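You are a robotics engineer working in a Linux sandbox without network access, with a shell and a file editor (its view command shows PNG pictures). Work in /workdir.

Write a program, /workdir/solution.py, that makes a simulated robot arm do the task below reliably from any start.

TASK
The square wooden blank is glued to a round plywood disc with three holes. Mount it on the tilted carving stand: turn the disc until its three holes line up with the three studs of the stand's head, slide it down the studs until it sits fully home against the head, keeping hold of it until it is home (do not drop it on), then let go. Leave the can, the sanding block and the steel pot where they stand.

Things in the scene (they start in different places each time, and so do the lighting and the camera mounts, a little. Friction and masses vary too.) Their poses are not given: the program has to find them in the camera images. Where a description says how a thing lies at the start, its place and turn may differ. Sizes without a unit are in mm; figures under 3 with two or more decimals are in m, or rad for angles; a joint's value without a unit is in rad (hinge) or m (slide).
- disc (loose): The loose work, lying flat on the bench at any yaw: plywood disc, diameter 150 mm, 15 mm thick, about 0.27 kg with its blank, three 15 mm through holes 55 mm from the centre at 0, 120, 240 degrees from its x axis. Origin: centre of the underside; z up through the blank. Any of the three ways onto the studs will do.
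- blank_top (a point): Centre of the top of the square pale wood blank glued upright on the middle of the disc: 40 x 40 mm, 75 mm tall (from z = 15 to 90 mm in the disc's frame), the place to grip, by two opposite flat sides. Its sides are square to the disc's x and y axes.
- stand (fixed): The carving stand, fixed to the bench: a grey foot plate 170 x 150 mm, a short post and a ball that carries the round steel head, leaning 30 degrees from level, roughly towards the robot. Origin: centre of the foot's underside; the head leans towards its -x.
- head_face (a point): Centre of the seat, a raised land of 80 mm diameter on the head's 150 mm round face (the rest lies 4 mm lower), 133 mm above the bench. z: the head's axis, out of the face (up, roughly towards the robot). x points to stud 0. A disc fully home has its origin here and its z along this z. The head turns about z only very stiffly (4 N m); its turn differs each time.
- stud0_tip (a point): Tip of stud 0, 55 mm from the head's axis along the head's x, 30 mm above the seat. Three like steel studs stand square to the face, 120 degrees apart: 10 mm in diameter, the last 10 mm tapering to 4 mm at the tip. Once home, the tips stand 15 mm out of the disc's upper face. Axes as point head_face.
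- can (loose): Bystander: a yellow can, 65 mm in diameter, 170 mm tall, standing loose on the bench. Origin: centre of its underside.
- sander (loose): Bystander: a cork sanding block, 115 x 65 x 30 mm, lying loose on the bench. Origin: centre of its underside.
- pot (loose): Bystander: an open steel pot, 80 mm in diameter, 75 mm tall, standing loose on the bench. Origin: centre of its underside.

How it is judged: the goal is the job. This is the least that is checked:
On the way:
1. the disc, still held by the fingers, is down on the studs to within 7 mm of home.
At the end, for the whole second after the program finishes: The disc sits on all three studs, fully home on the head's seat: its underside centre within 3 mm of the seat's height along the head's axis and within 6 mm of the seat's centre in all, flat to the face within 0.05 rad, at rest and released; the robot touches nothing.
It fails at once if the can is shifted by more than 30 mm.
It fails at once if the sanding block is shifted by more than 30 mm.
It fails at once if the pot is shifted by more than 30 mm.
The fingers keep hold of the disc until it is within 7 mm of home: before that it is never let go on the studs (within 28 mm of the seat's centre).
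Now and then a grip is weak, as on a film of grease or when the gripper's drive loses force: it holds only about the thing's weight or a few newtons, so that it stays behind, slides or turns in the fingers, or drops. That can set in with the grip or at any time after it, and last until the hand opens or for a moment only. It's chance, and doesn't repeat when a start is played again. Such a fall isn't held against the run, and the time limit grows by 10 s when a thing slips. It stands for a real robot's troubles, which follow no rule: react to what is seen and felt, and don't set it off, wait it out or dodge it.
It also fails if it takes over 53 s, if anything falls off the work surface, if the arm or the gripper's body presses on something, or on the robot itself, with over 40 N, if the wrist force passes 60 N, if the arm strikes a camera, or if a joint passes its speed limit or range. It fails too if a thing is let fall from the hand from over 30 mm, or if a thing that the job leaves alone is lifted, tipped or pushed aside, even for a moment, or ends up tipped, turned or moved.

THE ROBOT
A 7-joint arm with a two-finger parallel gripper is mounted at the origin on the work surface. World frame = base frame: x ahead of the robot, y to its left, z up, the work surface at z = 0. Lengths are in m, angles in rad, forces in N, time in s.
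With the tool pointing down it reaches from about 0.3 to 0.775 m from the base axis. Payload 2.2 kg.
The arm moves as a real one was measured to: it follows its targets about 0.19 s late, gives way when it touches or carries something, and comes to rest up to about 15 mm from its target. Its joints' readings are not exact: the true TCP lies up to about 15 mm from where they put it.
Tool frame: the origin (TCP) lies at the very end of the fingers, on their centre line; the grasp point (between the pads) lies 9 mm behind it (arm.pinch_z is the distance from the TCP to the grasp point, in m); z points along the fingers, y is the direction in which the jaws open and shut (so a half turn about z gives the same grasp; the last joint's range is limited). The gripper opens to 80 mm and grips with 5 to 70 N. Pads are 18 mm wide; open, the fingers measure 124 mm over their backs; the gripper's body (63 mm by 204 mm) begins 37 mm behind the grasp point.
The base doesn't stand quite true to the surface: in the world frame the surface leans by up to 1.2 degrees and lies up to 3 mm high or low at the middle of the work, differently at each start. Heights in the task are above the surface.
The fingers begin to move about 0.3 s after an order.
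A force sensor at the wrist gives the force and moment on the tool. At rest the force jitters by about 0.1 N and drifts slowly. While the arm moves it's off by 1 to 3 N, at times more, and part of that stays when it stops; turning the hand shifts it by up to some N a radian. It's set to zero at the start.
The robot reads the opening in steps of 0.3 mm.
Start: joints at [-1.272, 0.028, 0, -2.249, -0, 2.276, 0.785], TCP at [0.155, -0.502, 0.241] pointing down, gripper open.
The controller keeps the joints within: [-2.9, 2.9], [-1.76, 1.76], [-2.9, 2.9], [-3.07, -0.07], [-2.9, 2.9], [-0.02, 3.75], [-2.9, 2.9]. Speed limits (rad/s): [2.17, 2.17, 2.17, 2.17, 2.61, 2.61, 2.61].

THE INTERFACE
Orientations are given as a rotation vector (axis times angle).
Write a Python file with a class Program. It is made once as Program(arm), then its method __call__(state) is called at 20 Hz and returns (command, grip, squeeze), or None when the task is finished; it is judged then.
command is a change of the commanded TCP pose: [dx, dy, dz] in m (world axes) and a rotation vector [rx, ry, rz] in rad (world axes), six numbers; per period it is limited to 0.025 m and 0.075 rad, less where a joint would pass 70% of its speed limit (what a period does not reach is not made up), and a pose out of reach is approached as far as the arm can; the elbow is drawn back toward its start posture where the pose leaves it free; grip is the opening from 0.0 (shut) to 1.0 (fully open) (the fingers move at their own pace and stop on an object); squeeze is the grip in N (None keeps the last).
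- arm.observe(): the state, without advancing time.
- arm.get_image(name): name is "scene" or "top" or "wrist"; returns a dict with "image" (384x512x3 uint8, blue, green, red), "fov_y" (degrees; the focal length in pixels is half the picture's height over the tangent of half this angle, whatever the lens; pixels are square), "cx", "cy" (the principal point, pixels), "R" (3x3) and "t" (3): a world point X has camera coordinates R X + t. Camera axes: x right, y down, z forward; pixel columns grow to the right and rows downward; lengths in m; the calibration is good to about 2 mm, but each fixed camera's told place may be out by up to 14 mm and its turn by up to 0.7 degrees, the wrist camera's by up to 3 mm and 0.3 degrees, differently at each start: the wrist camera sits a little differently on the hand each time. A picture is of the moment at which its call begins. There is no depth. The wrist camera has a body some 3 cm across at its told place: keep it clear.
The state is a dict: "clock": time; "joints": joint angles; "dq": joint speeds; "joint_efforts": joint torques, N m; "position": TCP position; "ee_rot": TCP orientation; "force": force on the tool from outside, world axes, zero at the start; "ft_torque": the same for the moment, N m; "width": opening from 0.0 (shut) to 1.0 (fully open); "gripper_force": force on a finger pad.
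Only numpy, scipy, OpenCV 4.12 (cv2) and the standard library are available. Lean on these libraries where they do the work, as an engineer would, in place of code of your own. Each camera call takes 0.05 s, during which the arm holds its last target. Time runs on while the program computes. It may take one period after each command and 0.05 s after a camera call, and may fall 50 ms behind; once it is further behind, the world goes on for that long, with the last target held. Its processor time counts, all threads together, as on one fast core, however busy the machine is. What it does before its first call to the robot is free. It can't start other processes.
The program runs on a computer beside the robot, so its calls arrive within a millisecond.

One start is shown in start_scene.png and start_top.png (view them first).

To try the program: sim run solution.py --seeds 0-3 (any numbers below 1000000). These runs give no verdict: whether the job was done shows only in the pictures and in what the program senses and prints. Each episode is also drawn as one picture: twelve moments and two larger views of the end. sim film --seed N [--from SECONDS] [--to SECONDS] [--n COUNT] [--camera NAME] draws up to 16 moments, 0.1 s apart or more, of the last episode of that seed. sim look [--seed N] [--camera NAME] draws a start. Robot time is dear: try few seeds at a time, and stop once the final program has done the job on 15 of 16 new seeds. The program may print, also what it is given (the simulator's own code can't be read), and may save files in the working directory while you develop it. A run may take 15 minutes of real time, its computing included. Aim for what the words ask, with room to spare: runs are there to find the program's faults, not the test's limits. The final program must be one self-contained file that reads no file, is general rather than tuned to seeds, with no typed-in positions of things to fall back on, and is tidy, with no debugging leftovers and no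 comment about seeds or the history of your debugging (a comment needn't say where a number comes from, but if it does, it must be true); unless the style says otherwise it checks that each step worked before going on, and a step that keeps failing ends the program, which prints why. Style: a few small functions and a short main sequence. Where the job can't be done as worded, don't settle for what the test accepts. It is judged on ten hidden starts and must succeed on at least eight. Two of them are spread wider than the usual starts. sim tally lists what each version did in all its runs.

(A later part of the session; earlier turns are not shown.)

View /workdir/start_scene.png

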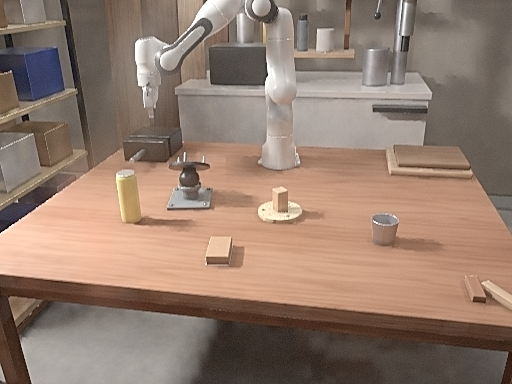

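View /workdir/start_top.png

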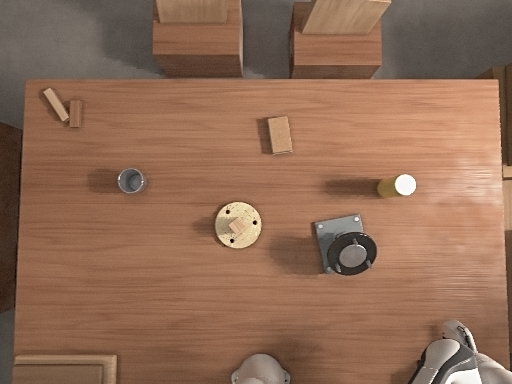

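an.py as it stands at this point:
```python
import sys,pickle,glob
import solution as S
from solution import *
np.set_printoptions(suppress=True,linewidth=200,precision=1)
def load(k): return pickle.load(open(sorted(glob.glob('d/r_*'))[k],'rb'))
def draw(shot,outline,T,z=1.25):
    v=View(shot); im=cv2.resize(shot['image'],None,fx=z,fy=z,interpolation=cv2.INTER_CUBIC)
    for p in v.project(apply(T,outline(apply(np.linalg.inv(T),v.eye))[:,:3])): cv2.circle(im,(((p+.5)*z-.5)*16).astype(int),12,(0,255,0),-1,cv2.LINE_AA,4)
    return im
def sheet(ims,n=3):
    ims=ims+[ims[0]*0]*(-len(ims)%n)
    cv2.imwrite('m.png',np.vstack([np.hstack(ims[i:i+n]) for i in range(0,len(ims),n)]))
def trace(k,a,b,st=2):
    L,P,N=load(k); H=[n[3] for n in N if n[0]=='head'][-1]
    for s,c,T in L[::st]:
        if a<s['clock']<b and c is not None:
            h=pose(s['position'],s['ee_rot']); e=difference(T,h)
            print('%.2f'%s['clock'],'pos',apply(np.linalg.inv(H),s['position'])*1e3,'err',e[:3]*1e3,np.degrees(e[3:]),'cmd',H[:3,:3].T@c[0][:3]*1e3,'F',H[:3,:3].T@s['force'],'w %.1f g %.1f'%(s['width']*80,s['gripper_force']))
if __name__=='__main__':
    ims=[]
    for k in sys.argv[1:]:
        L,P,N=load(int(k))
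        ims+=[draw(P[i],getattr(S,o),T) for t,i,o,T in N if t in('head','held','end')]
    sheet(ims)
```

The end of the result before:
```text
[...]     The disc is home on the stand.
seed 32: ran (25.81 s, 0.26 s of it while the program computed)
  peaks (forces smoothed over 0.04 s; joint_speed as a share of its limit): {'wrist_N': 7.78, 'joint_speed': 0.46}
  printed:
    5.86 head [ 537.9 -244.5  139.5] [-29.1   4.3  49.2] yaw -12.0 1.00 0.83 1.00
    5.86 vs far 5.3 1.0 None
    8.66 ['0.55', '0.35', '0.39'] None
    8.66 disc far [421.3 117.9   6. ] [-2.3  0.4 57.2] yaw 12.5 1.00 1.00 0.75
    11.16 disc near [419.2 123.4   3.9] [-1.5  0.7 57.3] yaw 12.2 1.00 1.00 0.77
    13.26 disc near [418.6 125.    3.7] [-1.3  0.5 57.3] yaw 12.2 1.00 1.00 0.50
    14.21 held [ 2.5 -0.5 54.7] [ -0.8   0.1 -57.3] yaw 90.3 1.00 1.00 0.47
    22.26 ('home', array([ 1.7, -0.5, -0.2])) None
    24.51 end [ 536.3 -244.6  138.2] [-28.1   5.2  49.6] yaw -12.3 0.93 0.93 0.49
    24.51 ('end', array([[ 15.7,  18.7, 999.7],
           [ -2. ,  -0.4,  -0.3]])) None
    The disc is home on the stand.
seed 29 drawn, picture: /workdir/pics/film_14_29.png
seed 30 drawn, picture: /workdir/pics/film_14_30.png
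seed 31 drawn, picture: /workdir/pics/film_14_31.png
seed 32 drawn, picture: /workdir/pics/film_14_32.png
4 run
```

```bash
cd /workdir; python3 -c "
from an import *
for k in (-4,-3,-2):
    L,P,N=load(k); F=np.array([np.linalg.norm(s['force']) for s,c,T in L]); t=L[F.argmax()][0]['clock']; print(k,t,F.max(),np.array([s['joints'] for s,c,T in L]).min(0).round(2).tolist(),np.array([s['joints'] for s,c,T in L]).max(0).round(2).tolist())
    trace(k,t-3,t+1.6,2)
ims=[]
for k in(-4,-3,-2):
    L,P,N=load(k); ims+=[draw(P[i],getattr(S,o),T) for t,i,o,T in N[-3:]]
sheet(ims)
"
```

View /workdir/m.png

View /workdir/pics/film_14_30.png

```text
-4 26.4167 6.689258046758351 [-1.27, -0.25, -0.73, -2.62, -0.36, 2.18, -2.13] [0.47, 0.53, 0.29, -1.94, 1.08, 3.0, 1.79]
23.47 pos [  0.3  -2.4 115.1] err [ 1.2  3.2 -1.6] [0.5 0.7 0.3] cmd [ 0.3  0.8 -0.7] F [-2.2 -2.2 -2.7] w 39.5 g 60.0
23.57 pos [ -1.2  -1.4 113.4] err [ 1.6  1.6 -0.5] [0.3 0.4 0.2] cmd [ 0.4 -0.1 -0.5] F [-2.1 -2.4 -2.2] w 39.5 g 60.0
23.67 pos [ -1.5   1.7 111.7] err [ 0.3 -1.3 -0.3] [0.2 0.3 0. ] cmd [ 0.1 -1.  -1.4] F [-2.2 -1.5 -2.6] w 39.5 g 60.0
23.77 pos [ -1.    4.  110.2] err [-1.  -3.3 -0.8] [ 0.2  0.2 -0. ] cmd [-0.1 -1.1 -0.5] F [-2.1 -1.1 -2. ] w 39.5 g 60.0
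23.87 pos [ -0.6   3.9 108.5] err [-1.4 -3.  -0.9] [ 0.1  0.2 -0. ] cmd [-0.2 -0.4 -0.4] F [-2.1 -0.9 -2. ] w 39.5 g 60.0
23.97 pos [ -0.4   1.7 106.8] err [-0.9 -0.9 -0.2] [0.2 0.1 0. ] cmd [-0.1  0.4 -0.3] F [-2.4 -1.7 -2.4] w 39.5 g 60.0
24.07 pos [ -0.5  -0.6 105.3] err [-0.1  1.1  0.4] [ 0.2 -0.1  0.1] cmd [-0.   0.7 -1.4] F [-1.8 -1.5 -2. ] w 39.5 g 60.0
24.17 pos [ -0.7  -1.5 104.2] err [0.6 1.8 0.1] [ 0.2 -0.1  0.1] cmd [ 0.   0.4 -1.7] F [-1.8 -1.7 -1.9] w 39.5 g 60.0
24.27 pos [ -0.9  -0.7 102.8] err [ 0.9  1.1 -0.6] [ 0.  -0.   0.1] cmd [ 0.1 -0.1 -1.8] F [-1.7 -1.6 -2.2] w 39.5 g 60.0
24.37 pos [ -1.1   0.7 100.6] err [ 0.7 -0.3 -1. ] [-0.1  0.1  0. ] cmd [ 0.1 -0.4 -1.8] F [-1.8 -1.6 -1.8] w 39.5 g 60.0
24.47 pos [-1.2  1.7 97.7] err [ 0.4 -1.3 -1. ] [-0.1  0.1 -0.1] cmd [ 0.1 -0.4 -1.6] F [-2.1 -1.2 -1.7] w 39.5 g 60.0
24.57 pos [-1.3  1.7 94.2] err [ 0.1 -1.3 -0.5] [ 0.   0.  -0.1] cmd [ 0.1 -0.2 -1.4] F [-1.8 -1.4 -2.1] w 39.5 g 60.0
24.67 pos [-1.3  1.  90.7] err [ 0.  -0.6  0.2] [ 0.1 -0.1 -0. ] cmd [ 0.   0.1 -1.3] F [-1.9 -1.3 -1.8] w 39.5 g 60.0
24.77 pos [-1.1  0.1 87.3] err [0.  0.3 0.6] [ 0.1 -0.2  0. ] cmd [ 0.   0.3 -1.3] F [-2.1 -1.5 -2.4] w 39.5 g 60.0
24.87 pos [-1.  -0.4 84.2] err [0.  0.8 0.7] [ 0.1 -0.2  0. ] cmd [-0.   0.2 -1.4] F [-2.  -1.6 -2.7] w 39.5 g 60.0
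24.97 pos [-0.8 -0.3 81.4] err [-0.1  0.7  0.5] [ 0.1 -0.2  0. ] cmd [-0.1  0.1 -1.5] F [-1.7 -1.7 -2.3] w 39.5 g 60.0
25.07 pos [-0.8  0.2 78.7] err [-0.1  0.3  0.2] [ 0.1 -0.1  0. ] cmd [-0.  -0.1 -1.5] F [-2.  -1.8 -2.2] w 39.5 g 60.0
25.17 pos [-0.8  0.7 75.9] err [-0.1 -0.2 -0.1] [ 0.  -0.1 -0. ] cmd [ 0.  -0.2 -1.6] F [-2.  -1.6 -2.3] w 39.5 g 60.0
25.27 pos [-1.   0.9 73.1] err [-0.  -0.4 -0.2] [-0.  -0.1 -0.1] cmd [ 0.  -0.1 -1.6] F [-2.1 -1.3 -1.9] w 39.5 g 60.0
25.37 pos [-1.1  0.8 70.1] err [ 0.1 -0.4 -0.2] [-0.1 -0.1 -0.1] cmd [ 0.1 -0.  -1.5] F [-2.4 -1.6 -2.4] w 39.5 g 60.0
25.47 pos [-1.1  0.6 67. ] err [ 0.2 -0.2 -0. ] [-0.1 -0.1 -0.1] cmd [ 0.1  0.  -1.5] F [-2.4 -1.7 -2. ] w 39.5 g 60.0
25.57 pos [-1.2  0.5 63.9] err [ 0.2 -0.1  0.1] [-0.2 -0.1 -0.1] cmd [ 0.   0.  -1.5] F [-2.1 -1.6 -2.1] w 39.5 g 60.0
25.67 pos [-1.2  0.7 60.8] err [ 0.1 -0.3  0.2] [-0.2 -0.1 -0.1] cmd [ 0.  -0.1 -1.5] F [-2.  -1.2 -2.2] w 39.5 g 60.0
25.77 pos [-1.2  1.  57.7] err [-0.1 -0.6  0.2] [-0.3 -0.1 -0.2] cmd [-0.3  0.1 -0.5] F [-3.3 -0.6  1.3] w 39.5 g 60.0
25.87 pos [-0.9  1.6 56. ] err [ 0.2 -1.  -1.2] [-0.5 -0.  -0.2] cmd [-0.4 -0.4  3. ] F [-3.6 -1.6  4.8] w 39.5 g 60.0
25.97 pos [-0.5  1.4 55.9] err [ 0.9 -0.7 -2.9] [-0.6  0.2 -0.3] cmd [-0.4  0.  -0.3] F [-3.8 -1.3  4.1] w 39.5 g 60.0
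26.07 pos [-0.4  1.1 55.8] err [ 1.3 -0.5 -3.6] [-0.7  0.2 -0.3] cmd [-0.2 -0.  -0.3] F [-3.6 -1.2  5.3] w 39.5 g 60.0
26.17 pos [-0.4  1.2 55.6] err [ 1.3 -0.5 -3.6] [-0.8  0.2 -0.2] cmd [-0.2 -0.1  0.1] F [-3.2 -1.5  5.2] w 39.5 g 60.0
26.27 pos [-0.4  1.1 55.5] err [ 0.9 -0.4 -2.8] [-0.8  0.2 -0.2] cmd [-0.1  0.   0.1] F [-2.8 -1.   4.8] w 39.5 g 60.0
26.37 pos [-0.4  1.1 55.5] err [ 0.5 -0.4 -2.2] [-0.9  0.3 -0.2] cmd [-0.3 -0.1  0.5] F [-3.4 -1.1  5.3] w 39.5 g 60.0
26.47 pos [-0.3  1.1 55.5] err [ 0.1 -0.4 -1.7] [-0.9  0.3 -0.2] cmd [-0.3 -0.1  0.4] F [-3.7 -1.1  5.3] w 39.5 g 60.0
26.57 pos [-0.2  1.1 55.5] err [-0.1 -0.3 -1.5] [-1.   0.3 -0.1] cmd [-0.3 -0.1  0.3] F [-3.6 -1.2  4.5] w 39.5 g 60.0
26.72 pos [-0.   0.9 55.5] err [-0.1  0.2 -0. ] [ 0.   0.  -0.1] cmd [0. 0. 0.] F [-3.4 -1.   4.2] w 39.5 g 60.0
26.82 pos [ 0.1  0.8 55.5] err [-0.1  0.3 -0.1] [ 0.   0.  -0.1] cmd [0. 0. 0.] F [-3.4 -1.3  4.2] w 39.5 g 60.0
26.92 pos [ 0.2  0.8 55.5] err [-0.2  0.4 -0.1] [ 0.1  0.  -0.2] cmd [0. 0. 0.] F [-4.  -1.3  4.9] w 39.5 g 60.0
27.02 pos [ 0.2  0.8 55.4] err [-0.2  0.4 -0.1] [ 0.1  0.  -0.2] cmd [0. 0. 0.] F [-2.  -1.7 -1. ] w 41.5 g 0.6
27.12 pos [ 0.4  0.7 55.4] err [-0.3  0.6 -0.1] [ 0.1  0.  -0.3] cmd [0. 0. 0.] F [-0.5 -1.1  0.1] w 50.3 g 0.0
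27.22 pos [ 0.8  0.5 55.5] err [-0.5  0.9 -0.3] [ 0.3  0.1 -0.4] cmd [0. 0. 0.] F [-0.6 -1.3  0.1] w 59.8 g 0.0
27.32 pos [ 0.9  0.5 55.5] err [-0.7  1.  -0.4] [ 0.3  0.1 -0.4] cmd [0. 0. 0.] F [-0.7 -1.2  0.3] w 69.9 g 0.0
27.42 pos [ 1.1  0.4 55.4] err [-0.8  1.  -0.4] [ 0.4  0.1 -0.5] cmd [0. 0. 0.] F [-0.7 -1.4  0.2] w 78.2 g 0.0
27.52 pos [ 1.2  0.4 55.4] err [-0.8  1.1 -0.4] [ 0.4  0.1 -0.5] cmd [0. 0. 0.] F [-0.7 -1.3 -0. ] w 79.7 g 0.0
27.62 pos [ 1.2  0.4 55.4] err [-0.9  1.2 -0.5] [ 0.4  0.1 -0.6] cmd [0. 0. 0.] F [-0.7 -1.1  0.3] w 80.0 g 0.0
27.72 pos [ 1.3  0.3 55.3] err [-0.1  0.   0. ] [ 0.  0. -0.] cmd [ 0.  -0.   0.9] F [-0.6 -1.3  0.1] w 80.0 g 0.0
27.82 pos [ 1.4  0.3 55.3] err [-0.3  0.1  0.3] [ 0.   0.  -0.1] cmd [ 0.  -0.1  2.1] F [-0.6 -1.2  0.3] w 80.0 g 0.0
27.92 pos [ 1.8  0.  55.4] err [-1.2  0.4  1.3] [ 0.1 -0.  -0.1] cmd [-0.  -0.   3.5] F [-0.9 -1.4  0. ] w 80.0 g 0.0
-3 21.4583 17.76192652385274 [-1.27, -0.31, -0.49, -2.66, -0.12, 2.25, -1.88] [0.28, 0.24, 0.37, -2.25, 0.97, 3.04, 0.79]
18.56 pos [ 12.3   1.1 138. ] err [ 1.2 -1.9  0.9] [-0.3 -0.  -0.2] cmd [-1.  -0.1 -2.1] F [-1.2 -0.  -2. ] w 39.5 g 60.0
18.66 pos [  8.2   0.9 130.6] err [ 0.9 -1.9  3.1] [-0.2 -0.2 -0.1] cmd [-0.6 -0.4 -1.1] F [-0.8  0.8 -2.4] w 39.5 g 60.0
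18.76 pos [  5.2   1.1 124.3] err [ 0.1 -2.2  4.2] [-0.1 -0.3 -0.1] cmd [-0.3 -0.4 -0.3] F [-0.8  0.5 -1.9] w 39.5 g 60.0
18.86 pos [  3.4   0.3 119.9] err [-0.5 -1.4  3.9] [-0.  -0.3 -0.1] cmd [-0.1 -0.   0.3] F [-1.3  0.6 -1.8] w 39.5 g 60.0
18.96 pos [  2.7  -1.1 117.5] err [-0.9  0.   2.6] [ 0.  -0.3 -0.1] cmd [-0.2  0.3  0.3] F [-1.2  0.5 -2.2] w 39.5 g 60.0
19.11 pos [  3.5  -0.8 116.7] err [-1.9 -0.1 -0.3] [ 0.1  0.  -0.1] cmd [-0.6 -0.3 -1.8] F [-1.   0.6 -1.9] w 39.5 g 60.0
19.21 pos [  4.    0.  116.7] err [-1.8 -1.  -2.3] [ 0.2  0.2 -0.2] cmd [-0.6 -0.5 -1.1] F [-0.9  0.7 -1.7] w 39.5 g 60.0
19.31 pos [  3.9  -0.  116. ] err [-1.3 -1.2 -3.2] [ 0.2  0.4 -0. ] cmd [-0.4 -0.2 -1. ] F [-0.9  0.5 -1.4] w 39.5 g 60.0
19.41 pos [  2.8  -0.8 114.1] err [-0.4 -0.6 -2.3] [0.2 0.3 0.1] cmd [ 0.   0.1 -0.6] F [-0.8  0.8 -1.4] w 39.5 g 60.0
19.51 pos [  1.6  -1.7 111.7] err [ 0.2  0.1 -0.9] [0.2 0.2 0.1] cmd [ 0.2  0.2 -1.4] F [-1.1  0.4 -1.7] w 39.5 g 60.0
19.61 pos [  1.   -2.2 109.5] err [ 0.6  0.5 -0.2] [0.3 0.1 0.2] cmd [ 0.2  0.2 -1.5] F [-1.   0.5 -1.4] w 39.5 g 60.0
19.71 pos [  1.1  -2.1 107.2] err [ 0.5  0.4 -0.2] [0.2 0.1 0.1] cmd [-0.   0.  -1.6] F [-1.1  0.1 -1.6] w 39.5 g 60.0
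19.81 pos [  1.5  -1.7 104.7] err [ 0.1  0.  -0.5] [0.2 0.1 0.1] cmd [-0.1 -0.1 -1.6] F [-1.4  0.  -1.3] w 39.5 g 60.0
19.91 pos [  1.8  -1.3 101.8] err [-0.3 -0.3 -0.5] [0.1 0.1 0. ] cmd [-0.1 -0.2 -1.5] F [-0.8  0.4 -1.6] w 39.5 g 60.0
20.01 pos [ 1.7 -1.1 98.8] err [-0.4 -0.5 -0.3] [ 0.1  0.  -0. ] cmd [-0.  -0.1 -1.4] F [-0.4  0.7 -1.2] w 39.5 g 60.0
20.11 pos [ 1.5 -1.3 95.6] err [-0.2 -0.3  0.1] [-0. -0. -0.] cmd [ 0.1 -0.  -1.4] F [-1.1  0.5 -1.7] w 39.5 g 60.0
20.21 pos [ 1.2 -1.5 92.5] err [-0.  -0.2  0.3] [-0.1 -0.1 -0. ] cmd [ 0.1  0.  -1.4] F [-1.   0.2 -1.4] w 39.5 g 60.0
20.31 pos [ 1.1 -1.6 89.6] err [ 0.1 -0.1  0.3] [-0.1 -0.1 -0.1] cmd [ 0.1 -0.  -1.5] F [-0.7  0.6 -1.3] w 39.5 g 60.0
20.41 pos [ 1.2 -1.4 86.7] err [ 0.1 -0.3  0.2] [-0.2 -0.1 -0.1] cmd [ 0.  -0.1 -1.5] F [-0.5  0.2 -1.5] w 39.5 g 60.0
20.51 pos [ 1.3 -1.1 83.8] err [-0.  -0.6  0. ] [-0.3 -0.1 -0.2] cmd [-0.  -0.2 -1.5] F [-1.   0.2 -1.4] w 39.5 g 60.0
20.61 pos [ 1.4 -0.8 80.9] err [-0.1 -0.8 -0.1] [-0.4 -0.1 -0.2] cmd [-0.  -0.2 -1.5] F [-1.1  0.6 -1.4] w 39.5 g 60.0
20.71 pos [ 1.5 -1.  78.1] err [-0.1 -0.6 -0.3] [-0.3 -0.1 -0.2] cmd [-0.1 -0.  -1.6] F [-0.9  1.  -1.4] w 39.5 g 60.0
20.81 pos [ 1.5 -1.3 75.1] err [-0.1 -0.3 -0.3] [-0.2 -0.  -0.1] cmd [-0.   0.  -1.5] F [-1.4  0.5 -1.8] w 39.5 g 60.0
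20.91 pos [ 1.4 -1.5 71.9] err [ 0.  -0.2 -0.1] [-0.1 -0.  -0.1] cmd [ 0.  -0.  -1.5] F [-1.4 -0.1 -2. ] w 39.5 g 60.0
21.01 pos [ 1.2 -1.4 68.7] err [ 0.  -0.2  0.2] [-0.1 -0.  -0.1] cmd [ 0.1 -0.  -1.4] F [-1.1  0.8 -1.3] w 39.5 g 60.0
21.11 pos [ 1.2 -1.4 65.6] err [-0.  -0.2  0.2] [-0. -0. -0.] cmd [ 0.  -0.  -1.5] F [-1.1  0.7 -1.4] w 39.5 g 60.0
21.21 pos [ 1.4 -1.6 62.7] err [-0.1 -0.1  0.1] [-0. -0. -0.] cmd [-0.   0.  -1.5] F [-1.2  0.7 -1.4] w 39.5 g 60.0
21.31 pos [ 1.5 -1.7 59.8] err [-0.1  0.1 -0.1] [-0. -0. -0.] cmd [-0.1  0.  -1.5] F [-1.1  0.6 -1.8] w 39.5 g 60.0
21.41 pos [ 1.6 -1.8 57. ] err [-0.1  0.1 -0.2] [-0.  0. -0.] cmd [-0.   0.  -1.6] F [-0.9  0.4 -1.9] w 39.5 g 60.0
21.51 pos [ 2.1 -2.2 55.7] err [ 0.3  0.6 -1.7] [0.1 0.2 0. ] cmd [ 0.5 -0.1 -5.9] F [-1.6  0.5  1.8] w 39.5 g 60.0
21.61 pos [ 2.3 -2.4 55.6] err [ 1.1  0.6 -3.5] [0.1 0.3 0. ] cmd [-0.1  0.3 -2.2] F [-1.6  1.2  3. ] w 39.5 g 60.0
21.71 pos [ 2.3 -2.4 55.5] err [ 1.9  0.5 -4.9] [0.1 0.3 0. ] cmd [-0.3  0.1  3.3] F [-2.5  0.8  4.9] w 39.5 g 60.0
21.81 pos [ 2.4 -2.4 55.5] err [ 1.6  0.6 -4.3] [0.1 0.4 0.1] cmd [-0.2  0.2 -0.1] F [-2.6  0.8  5.2] w 39.5 g 60.0
21.91 pos [ 2.4 -2.5 55.4] err [ 1.   0.7 -3.3] [0.1 0.4 0.1] cmd [-0.4  0.1  0.2] F [-2.7  1.   5.3] w 39.5 g 60.0
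22.01 pos [ 2.5 -2.4 55.4] err [ 0.4  0.8 -2.6] [0.1 0.5 0.1] cmd [-0.3  0.2 -0. ] F [-2.5  0.8  3.9] w 39.5 g 60.0
22.11 pos [ 2.6 -2.4 55.4] err [ 0.   0.9 -2.1] [0.1 0.5 0.1] cmd [-0.3  0.1  0.2] F [-2.4  0.5  3.6] w 39.5 g 60.0
22.21 pos [ 2.7 -2.4 55.4] err [0. 0. 0.] [0. 0. 0.] cmd [0. 0. 0.] F [-2.2  0.6  3.1] w 39.5 g 60.0
22.36 pos [ 2.7 -2.4 55.4] err [-0. -0.  0.] [-0.   0.1  0. ] cmd [0. 0. 0.] F [-2.3  0.2  2.9] w 39.5 g 60.0
22.46 pos [ 2.7 -2.4 55.4] err [-0. -0.  0.] [-0.   0.1  0.1] cmd [0. 0. 0.] F [-2.2  0.3  2.9] w 39.5 g 60.0
22.56 pos [ 2.7 -2.4 55.4] err [-0.  -0.   0.1] [-0.1  0.1  0.1] cmd [0. 0. 0.] F [-2.2  0.4  3. ] w 39.5 g 60.0
22.66 pos [ 2.8 -1.9 55.2] err [-0.3 -0.5  0.1] [-0.1  0.1 -0. ] cmd [0. 0. 0.] F [-0.4  0.1  0. ] w 45.5 g 0.1
22.76 pos [ 3.2 -1.2 55.2] err [-0.8 -1.1 -0.1] [ 0.   0.1 -0.2] cmd [0. 0. 0.] F [0.2 0.4 0. ] w 55.1 g 0.0
22.86 pos [ 3.5 -0.7 55.1] err [-1.2 -1.5 -0.2] [ 0.1  0.2 -0.3] cmd [0. 0. 0.] F [0.1 0.9 0.1] w 64.9 g 0.0
22.96 pos [ 3.7 -0.6 55.1] err [-1.4 -1.6 -0.4] [ 0.1  0.2 -0.4] cmd [0. 0. 0.] F [-0.1  0.6 -0. ] w 74.9 g 0.0
23.06 pos [ 3.9 -0.8 55.2] err [-1.5 -1.4 -0.4] [ 0.1  0.2 -0.5] cmd [0. 0. 0.] F [-0.   0.6 -0.1] w 79.5 g 0.0
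-2 24.025 33.31464469863963 [-1.27, -0.72, -0.09, -3.01, -0.68, 2.21, -0.79] [0.24, 0.43, 0.76, -2.15, 0.12, 3.11, 1.2]
21.07 pos [  4.8   2.2 121.2] err [-0.8  1.8  2.7] [ 0.2 -0.2  0.1] cmd [-0.3  0.1  0.4] F [-1.7 -1.7 -2.2] w 39.5 g 60.0
21.18 pos [  3.    1.9 117.8] err [-1.1  1.2  2.6] [ 0.1 -0.3  0.1] cmd [ 0.  -0.   0.5] F [-2.  -1.8 -2.3] w 39.5 g 60.0
21.27 pos [  1.5   2.  116.4] err [-0.9  0.3  1. ] [ 0.  -0.4  0.1] cmd [ 0.4 -0.8 -1.9] F [-2.5 -1.9 -2.4] w 39.5 g 60.0
21.43 pos [  1.    2.6 116.5] err [-0.6 -0.6 -0.5] [ 0.2 -0.3  0.1] cmd [-0.1 -0.4 -2. ] F [-2.  -2.2 -2.8] w 39.5 g 60.0
21.52 pos [  1.2   3.8 116.7] err [-0.6 -1.7 -2.7] [ 0.   0.1 -0.1] cmd [-0.2 -0.7 -2.4] F [-2.1 -1.7 -1.6] w 39.5 g 60.0
21.62 pos [  1.8   3.4 115.1] err [-0.6 -1.1 -3.5] [-0.1  0.4 -0.1] cmd [-0.4 -0.2 -1. ] F [-1.9 -1.6 -2. ] w 39.5 g 60.0
21.73 pos [  2.1   1.4 111.8] err [-0.4  0.6 -2. ] [-0.   0.4 -0. ] cmd [-0.3  0.5 -1.3] F [-1.8 -2.  -2.2] w 39.5 g 60.0
21.82 pos [  1.7  -0.4 108.4] err [ 0.1  1.9 -0.1] [0.1 0.1 0.1] cmd [-0.1  0.7 -1.2] F [-1.8 -1.8 -2. ] w 39.5 g 60.0
21.93 pos [  0.6  -1.  105.7] err [0.9 1.8 0.9] [ 0.1 -0.   0.1] cmd [ 0.3  0.5 -0.3] F [-2.  -2.3 -2.2] w 39.5 g 60.0
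22.02 pos [ -0.5  -0.9 103.4] err [1.4 1.  1.5] [ 0. -0.  0.] cmd [ 0.4  0.3 -0.3] F [-2.1 -2.1 -1.8] w 39.5 g 60.0
22.12 pos [ -1.1  -1.1 101.3] err [1.8 0.8 2.1] [ 0. -0. -0.] cmd [ 0.4  0.5 -0.2] F [-1.8 -1.7 -2.1] w 39.5 g 60.0
22.23 pos [-1.1 -1.5 99.8] err [2.  1.1 2.2] [ 0.  -0.1  0. ] cmd [ 0.2  0.5 -0.3] F [-1.9 -1.9 -2.2] w 39.5 g 60.0
22.32 pos [-0.4 -1.1 99.2] err [1.5 1.2 1.3] [ 0.  -0.1  0. ] cmd [-0.   0.2 -0.5] F [-1.8 -2.1 -1.9] w 39.5 g 60.0
22.43 pos [ 0.4  0.  98.8] err [0.8 0.7 0. ] [0. 0. 0.] cmd [-0.2 -0.1 -1.7] F [-1.7 -1.8 -1.7] w 39.5 g 60.0
22.52 pos [ 0.8  1.  98.3] err [ 0.4  0.1 -1.1] [0.  0.1 0. ] cmd [-0.1 -0.2 -1.9] F [-1.9 -1.9 -2. ] w 39.5 g 60.0
22.62 pos [ 0.7  1.5 97. ] err [ 0.5 -0.4 -1.6] [ 0.   0.2 -0. ] cmd [ 0.  -0.2 -1.9] F [-1.8 -1.6 -1.8] w 39.5 g 60.0
22.73 pos [ 0.5  1.2 94.4] err [ 0.7 -0.3 -1.2] [ 0.1  0.3 -0. ] cmd [ 0.1  0.1 -1.6] F [-2.3 -1.6 -1.8] w 39.5 g 60.0
22.82 pos [ 0.4  0.4 90.9] err [ 0.7  0.4 -0.3] [ 0.1  0.2 -0. ] cmd [ 0.   0.3 -1.4] F [-2.4 -2.2 -1.9] w 39.5 g 60.0
22.93 pos [ 0.5 -0.1 87.3] err [0.5 1.  0.5] [0.1 0.1 0.1] cmd [-0.1  0.3 -1.3] F [-1.3 -2.  -2.6] w 39.5 g 60.0
23.02 pos [ 0.8  0.1 84. ] err [0.  1.  0.7] [0.1 0.  0.1] cmd [-0.1  0.1 -1.3] F [-1.6 -1.9 -2.2] w 39.5 g 60.0
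23.12 pos [ 0.9  0.8 81.1] err [-0.4  0.5  0.4] [ 0.1 -0.   0.1] cmd [-0.1 -0.2 -1.4] F [-1.7 -1.9 -1.7] w 39.5 g 60.0
23.23 pos [ 0.7  1.5 78.4] err [-0.6 -0.2  0.1] [ 0. -0.  0.] cmd [-0.  -0.2 -1.5] F [-1.6 -1.8 -2.3] w 39.5 g 60.0
23.32 pos [ 0.5  1.8 75.6] err [-0.5 -0.6 -0. ] [ 0.  0. -0.] cmd [ 0.1 -0.2 -1.5] F [-2.1 -1.9 -1.8] w 39.5 g 60.0
23.43 pos [ 0.4  1.6 72.7] err [-0.3 -0.5 -0. ] [ 0.  0. -0.] cmd [ 0.  -0.  -1.5] F [-1.9 -2.  -1.7] w 39.5 g 60.0
23.52 pos [ 0.4  1.2 69.8] err [-0.  -0.1  0.1] [0.1 0.  0. ] cmd [ 0.   0.1 -1.5] F [-1.7 -2.  -2. ] w 39.5 g 60.0
23.62 pos [ 0.5  0.9 66.8] err [0.1 0.2 0.1] [0.1 0.1 0. ] cmd [-0.   0.1 -1.5] F [-1.9 -2.1 -1.9] w 39.5 g 60.0
23.73 pos [ 0.6  0.8 63.8] err [0.  0.3 0. ] [0.1 0.1 0. ] cmd [-0.1  0.  -1.5] F [-1.9 -2.  -2.3] w 39.5 g 60.0
23.82 pos [ 0.7  1.  60.8] err [-0.1  0.1 -0. ] [0.1 0.1 0. ] cmd [-0.  -0.1 -1.5] F [-1.9 -1.9 -2.1] w 39.5 g 60.0
23.93 pos [ 0.6  1.3 57.8] err [-0.2 -0.1 -0.1] [0.1 0.  0. ] cmd [-0.  -0.1 -1.5] F [-2.1 -1.6 -1.4] w 39.5 g 60.0
24.02 pos [ 0.4  2.1 55.3] err [-0.3 -0.9 -0.6] [-0.   0.2 -0.1] cmd [-1.  -3.6 12.5] F [ -5.4 -11.1  30.9] w 39.5 g 60.1
24.12 pos [-0.1  2.2 55. ] err [ 0.8 -1.5 -2. ] [ 0.3  0.6 -0.1] cmd [-0.2 -0.2 -0.3] F [-5.5 -8.4 19.4] w 39.5 g 60.0
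24.23 pos [-0.1  2.1 55.1] err [ 1.6 -1.5 -3.1] [ 0.3  0.7 -0. ] cmd [-0.3 -0.3 -0.5] F [-4.6 -4.8  7.1] w 39.5 g 60.0
24.32 pos [-0.1  2.  55.1] err [ 1.8 -1.4 -3.3] [ 0.3  0.7 -0.1] cmd [-0.2 -0.2  0.7] F [-4.3 -4.4 11.7] w 39.5 g 60.0
24.43 pos [ 0.   1.9 55.3] err [ 1.4 -1.3 -2.8] [ 0.3  0.7 -0. ] cmd [ 0.2 -0.2 -2.6] F [-3.6 -4.4  1.8] w 39.5 g 60.0
24.52 pos [ 0.1  1.4 55.6] err [ 1.5 -0.7 -2.3] [-0.2  0.5  0.2] cmd [ 0.1 -0.1  0.3] F [-2.9 -3.4  2. ] w 39.5 g 60.0
24.62 pos [ 0.1  1.3 55.5] err [ 1.2 -0.6 -1.7] [-0.3  0.5  0.2] cmd [ 0.3 -0.1  0.1] F [-2.3 -3.2  7.4] w 39.5 g 60.0
24.73 pos [ 0.1  1.4 55.6] err [ 1.  -0.7 -1.6] [-0.3  0.5  0.2] cmd [-0.2 -0.3 -1.4] F [-3.2 -3.8  2.1] w 39.5 g 60.0
24.88 pos [ 0.2  1.2 55.7] err [0.1 0.1 0. ] [-0.1 -0.   0. ] cmd [0. 0. 0.] F [-2.6 -3.1  3.2] w 39.5 g 60.0
24.98 pos [ 0.2  1.2 55.7] err [0.1 0.1 0. ] [-0.1 -0.   0. ] cmd [0. 0. 0.] F [-2.7 -3.2  3.8] w 39.5 g 60.0
25.07 pos [ 0.2  1.2 55.7] err [0.1 0.1 0. ] [-0.1 -0.   0. ] cmd [0. 0. 0.] F [-2.6 -3.3  3.8] w 39.5 g 60.0
25.18 pos [ 0.3  1.3 55.7] err [-0.   0.1 -0.1] [-0.1 -0.   0. ] cmd [0. 0. 0.] F [-1.7 -1.3 -0.3] w 41.5 g 0.6
25.27 pos [ 0.6  1.4 55.7] err [-0.3  0.2 -0.2] [-0.1 -0.   0. ] cmd [0. 0. 0.] F [-0.8 -1.5  0.2] w 50.3 g 0.0
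25.38 pos [ 1.3  1.9 55.9] err [-1.   0.2 -0.9] [-0.1  0.1  0.1] cmd [0. 0. 0.] F [-0.6 -1.2  0.1] w 59.8 g 0.0
25.48 pos [ 1.8  2.4 56.1] err [-1.5  0.2 -1.4] [-0.2  0.1  0.1] cmd [0. 0. 0.] F [-0.6 -1.2 -0.1] w 69.9 g 0.0
25.57 pos [ 2.   2.6 56.1] err [-1.7  0.1 -1.5] [-0.2  0.1  0.1] cmd [0. 0. 0.] F [-0.7 -1.3  0.4] w 78.2 g 0.0
```

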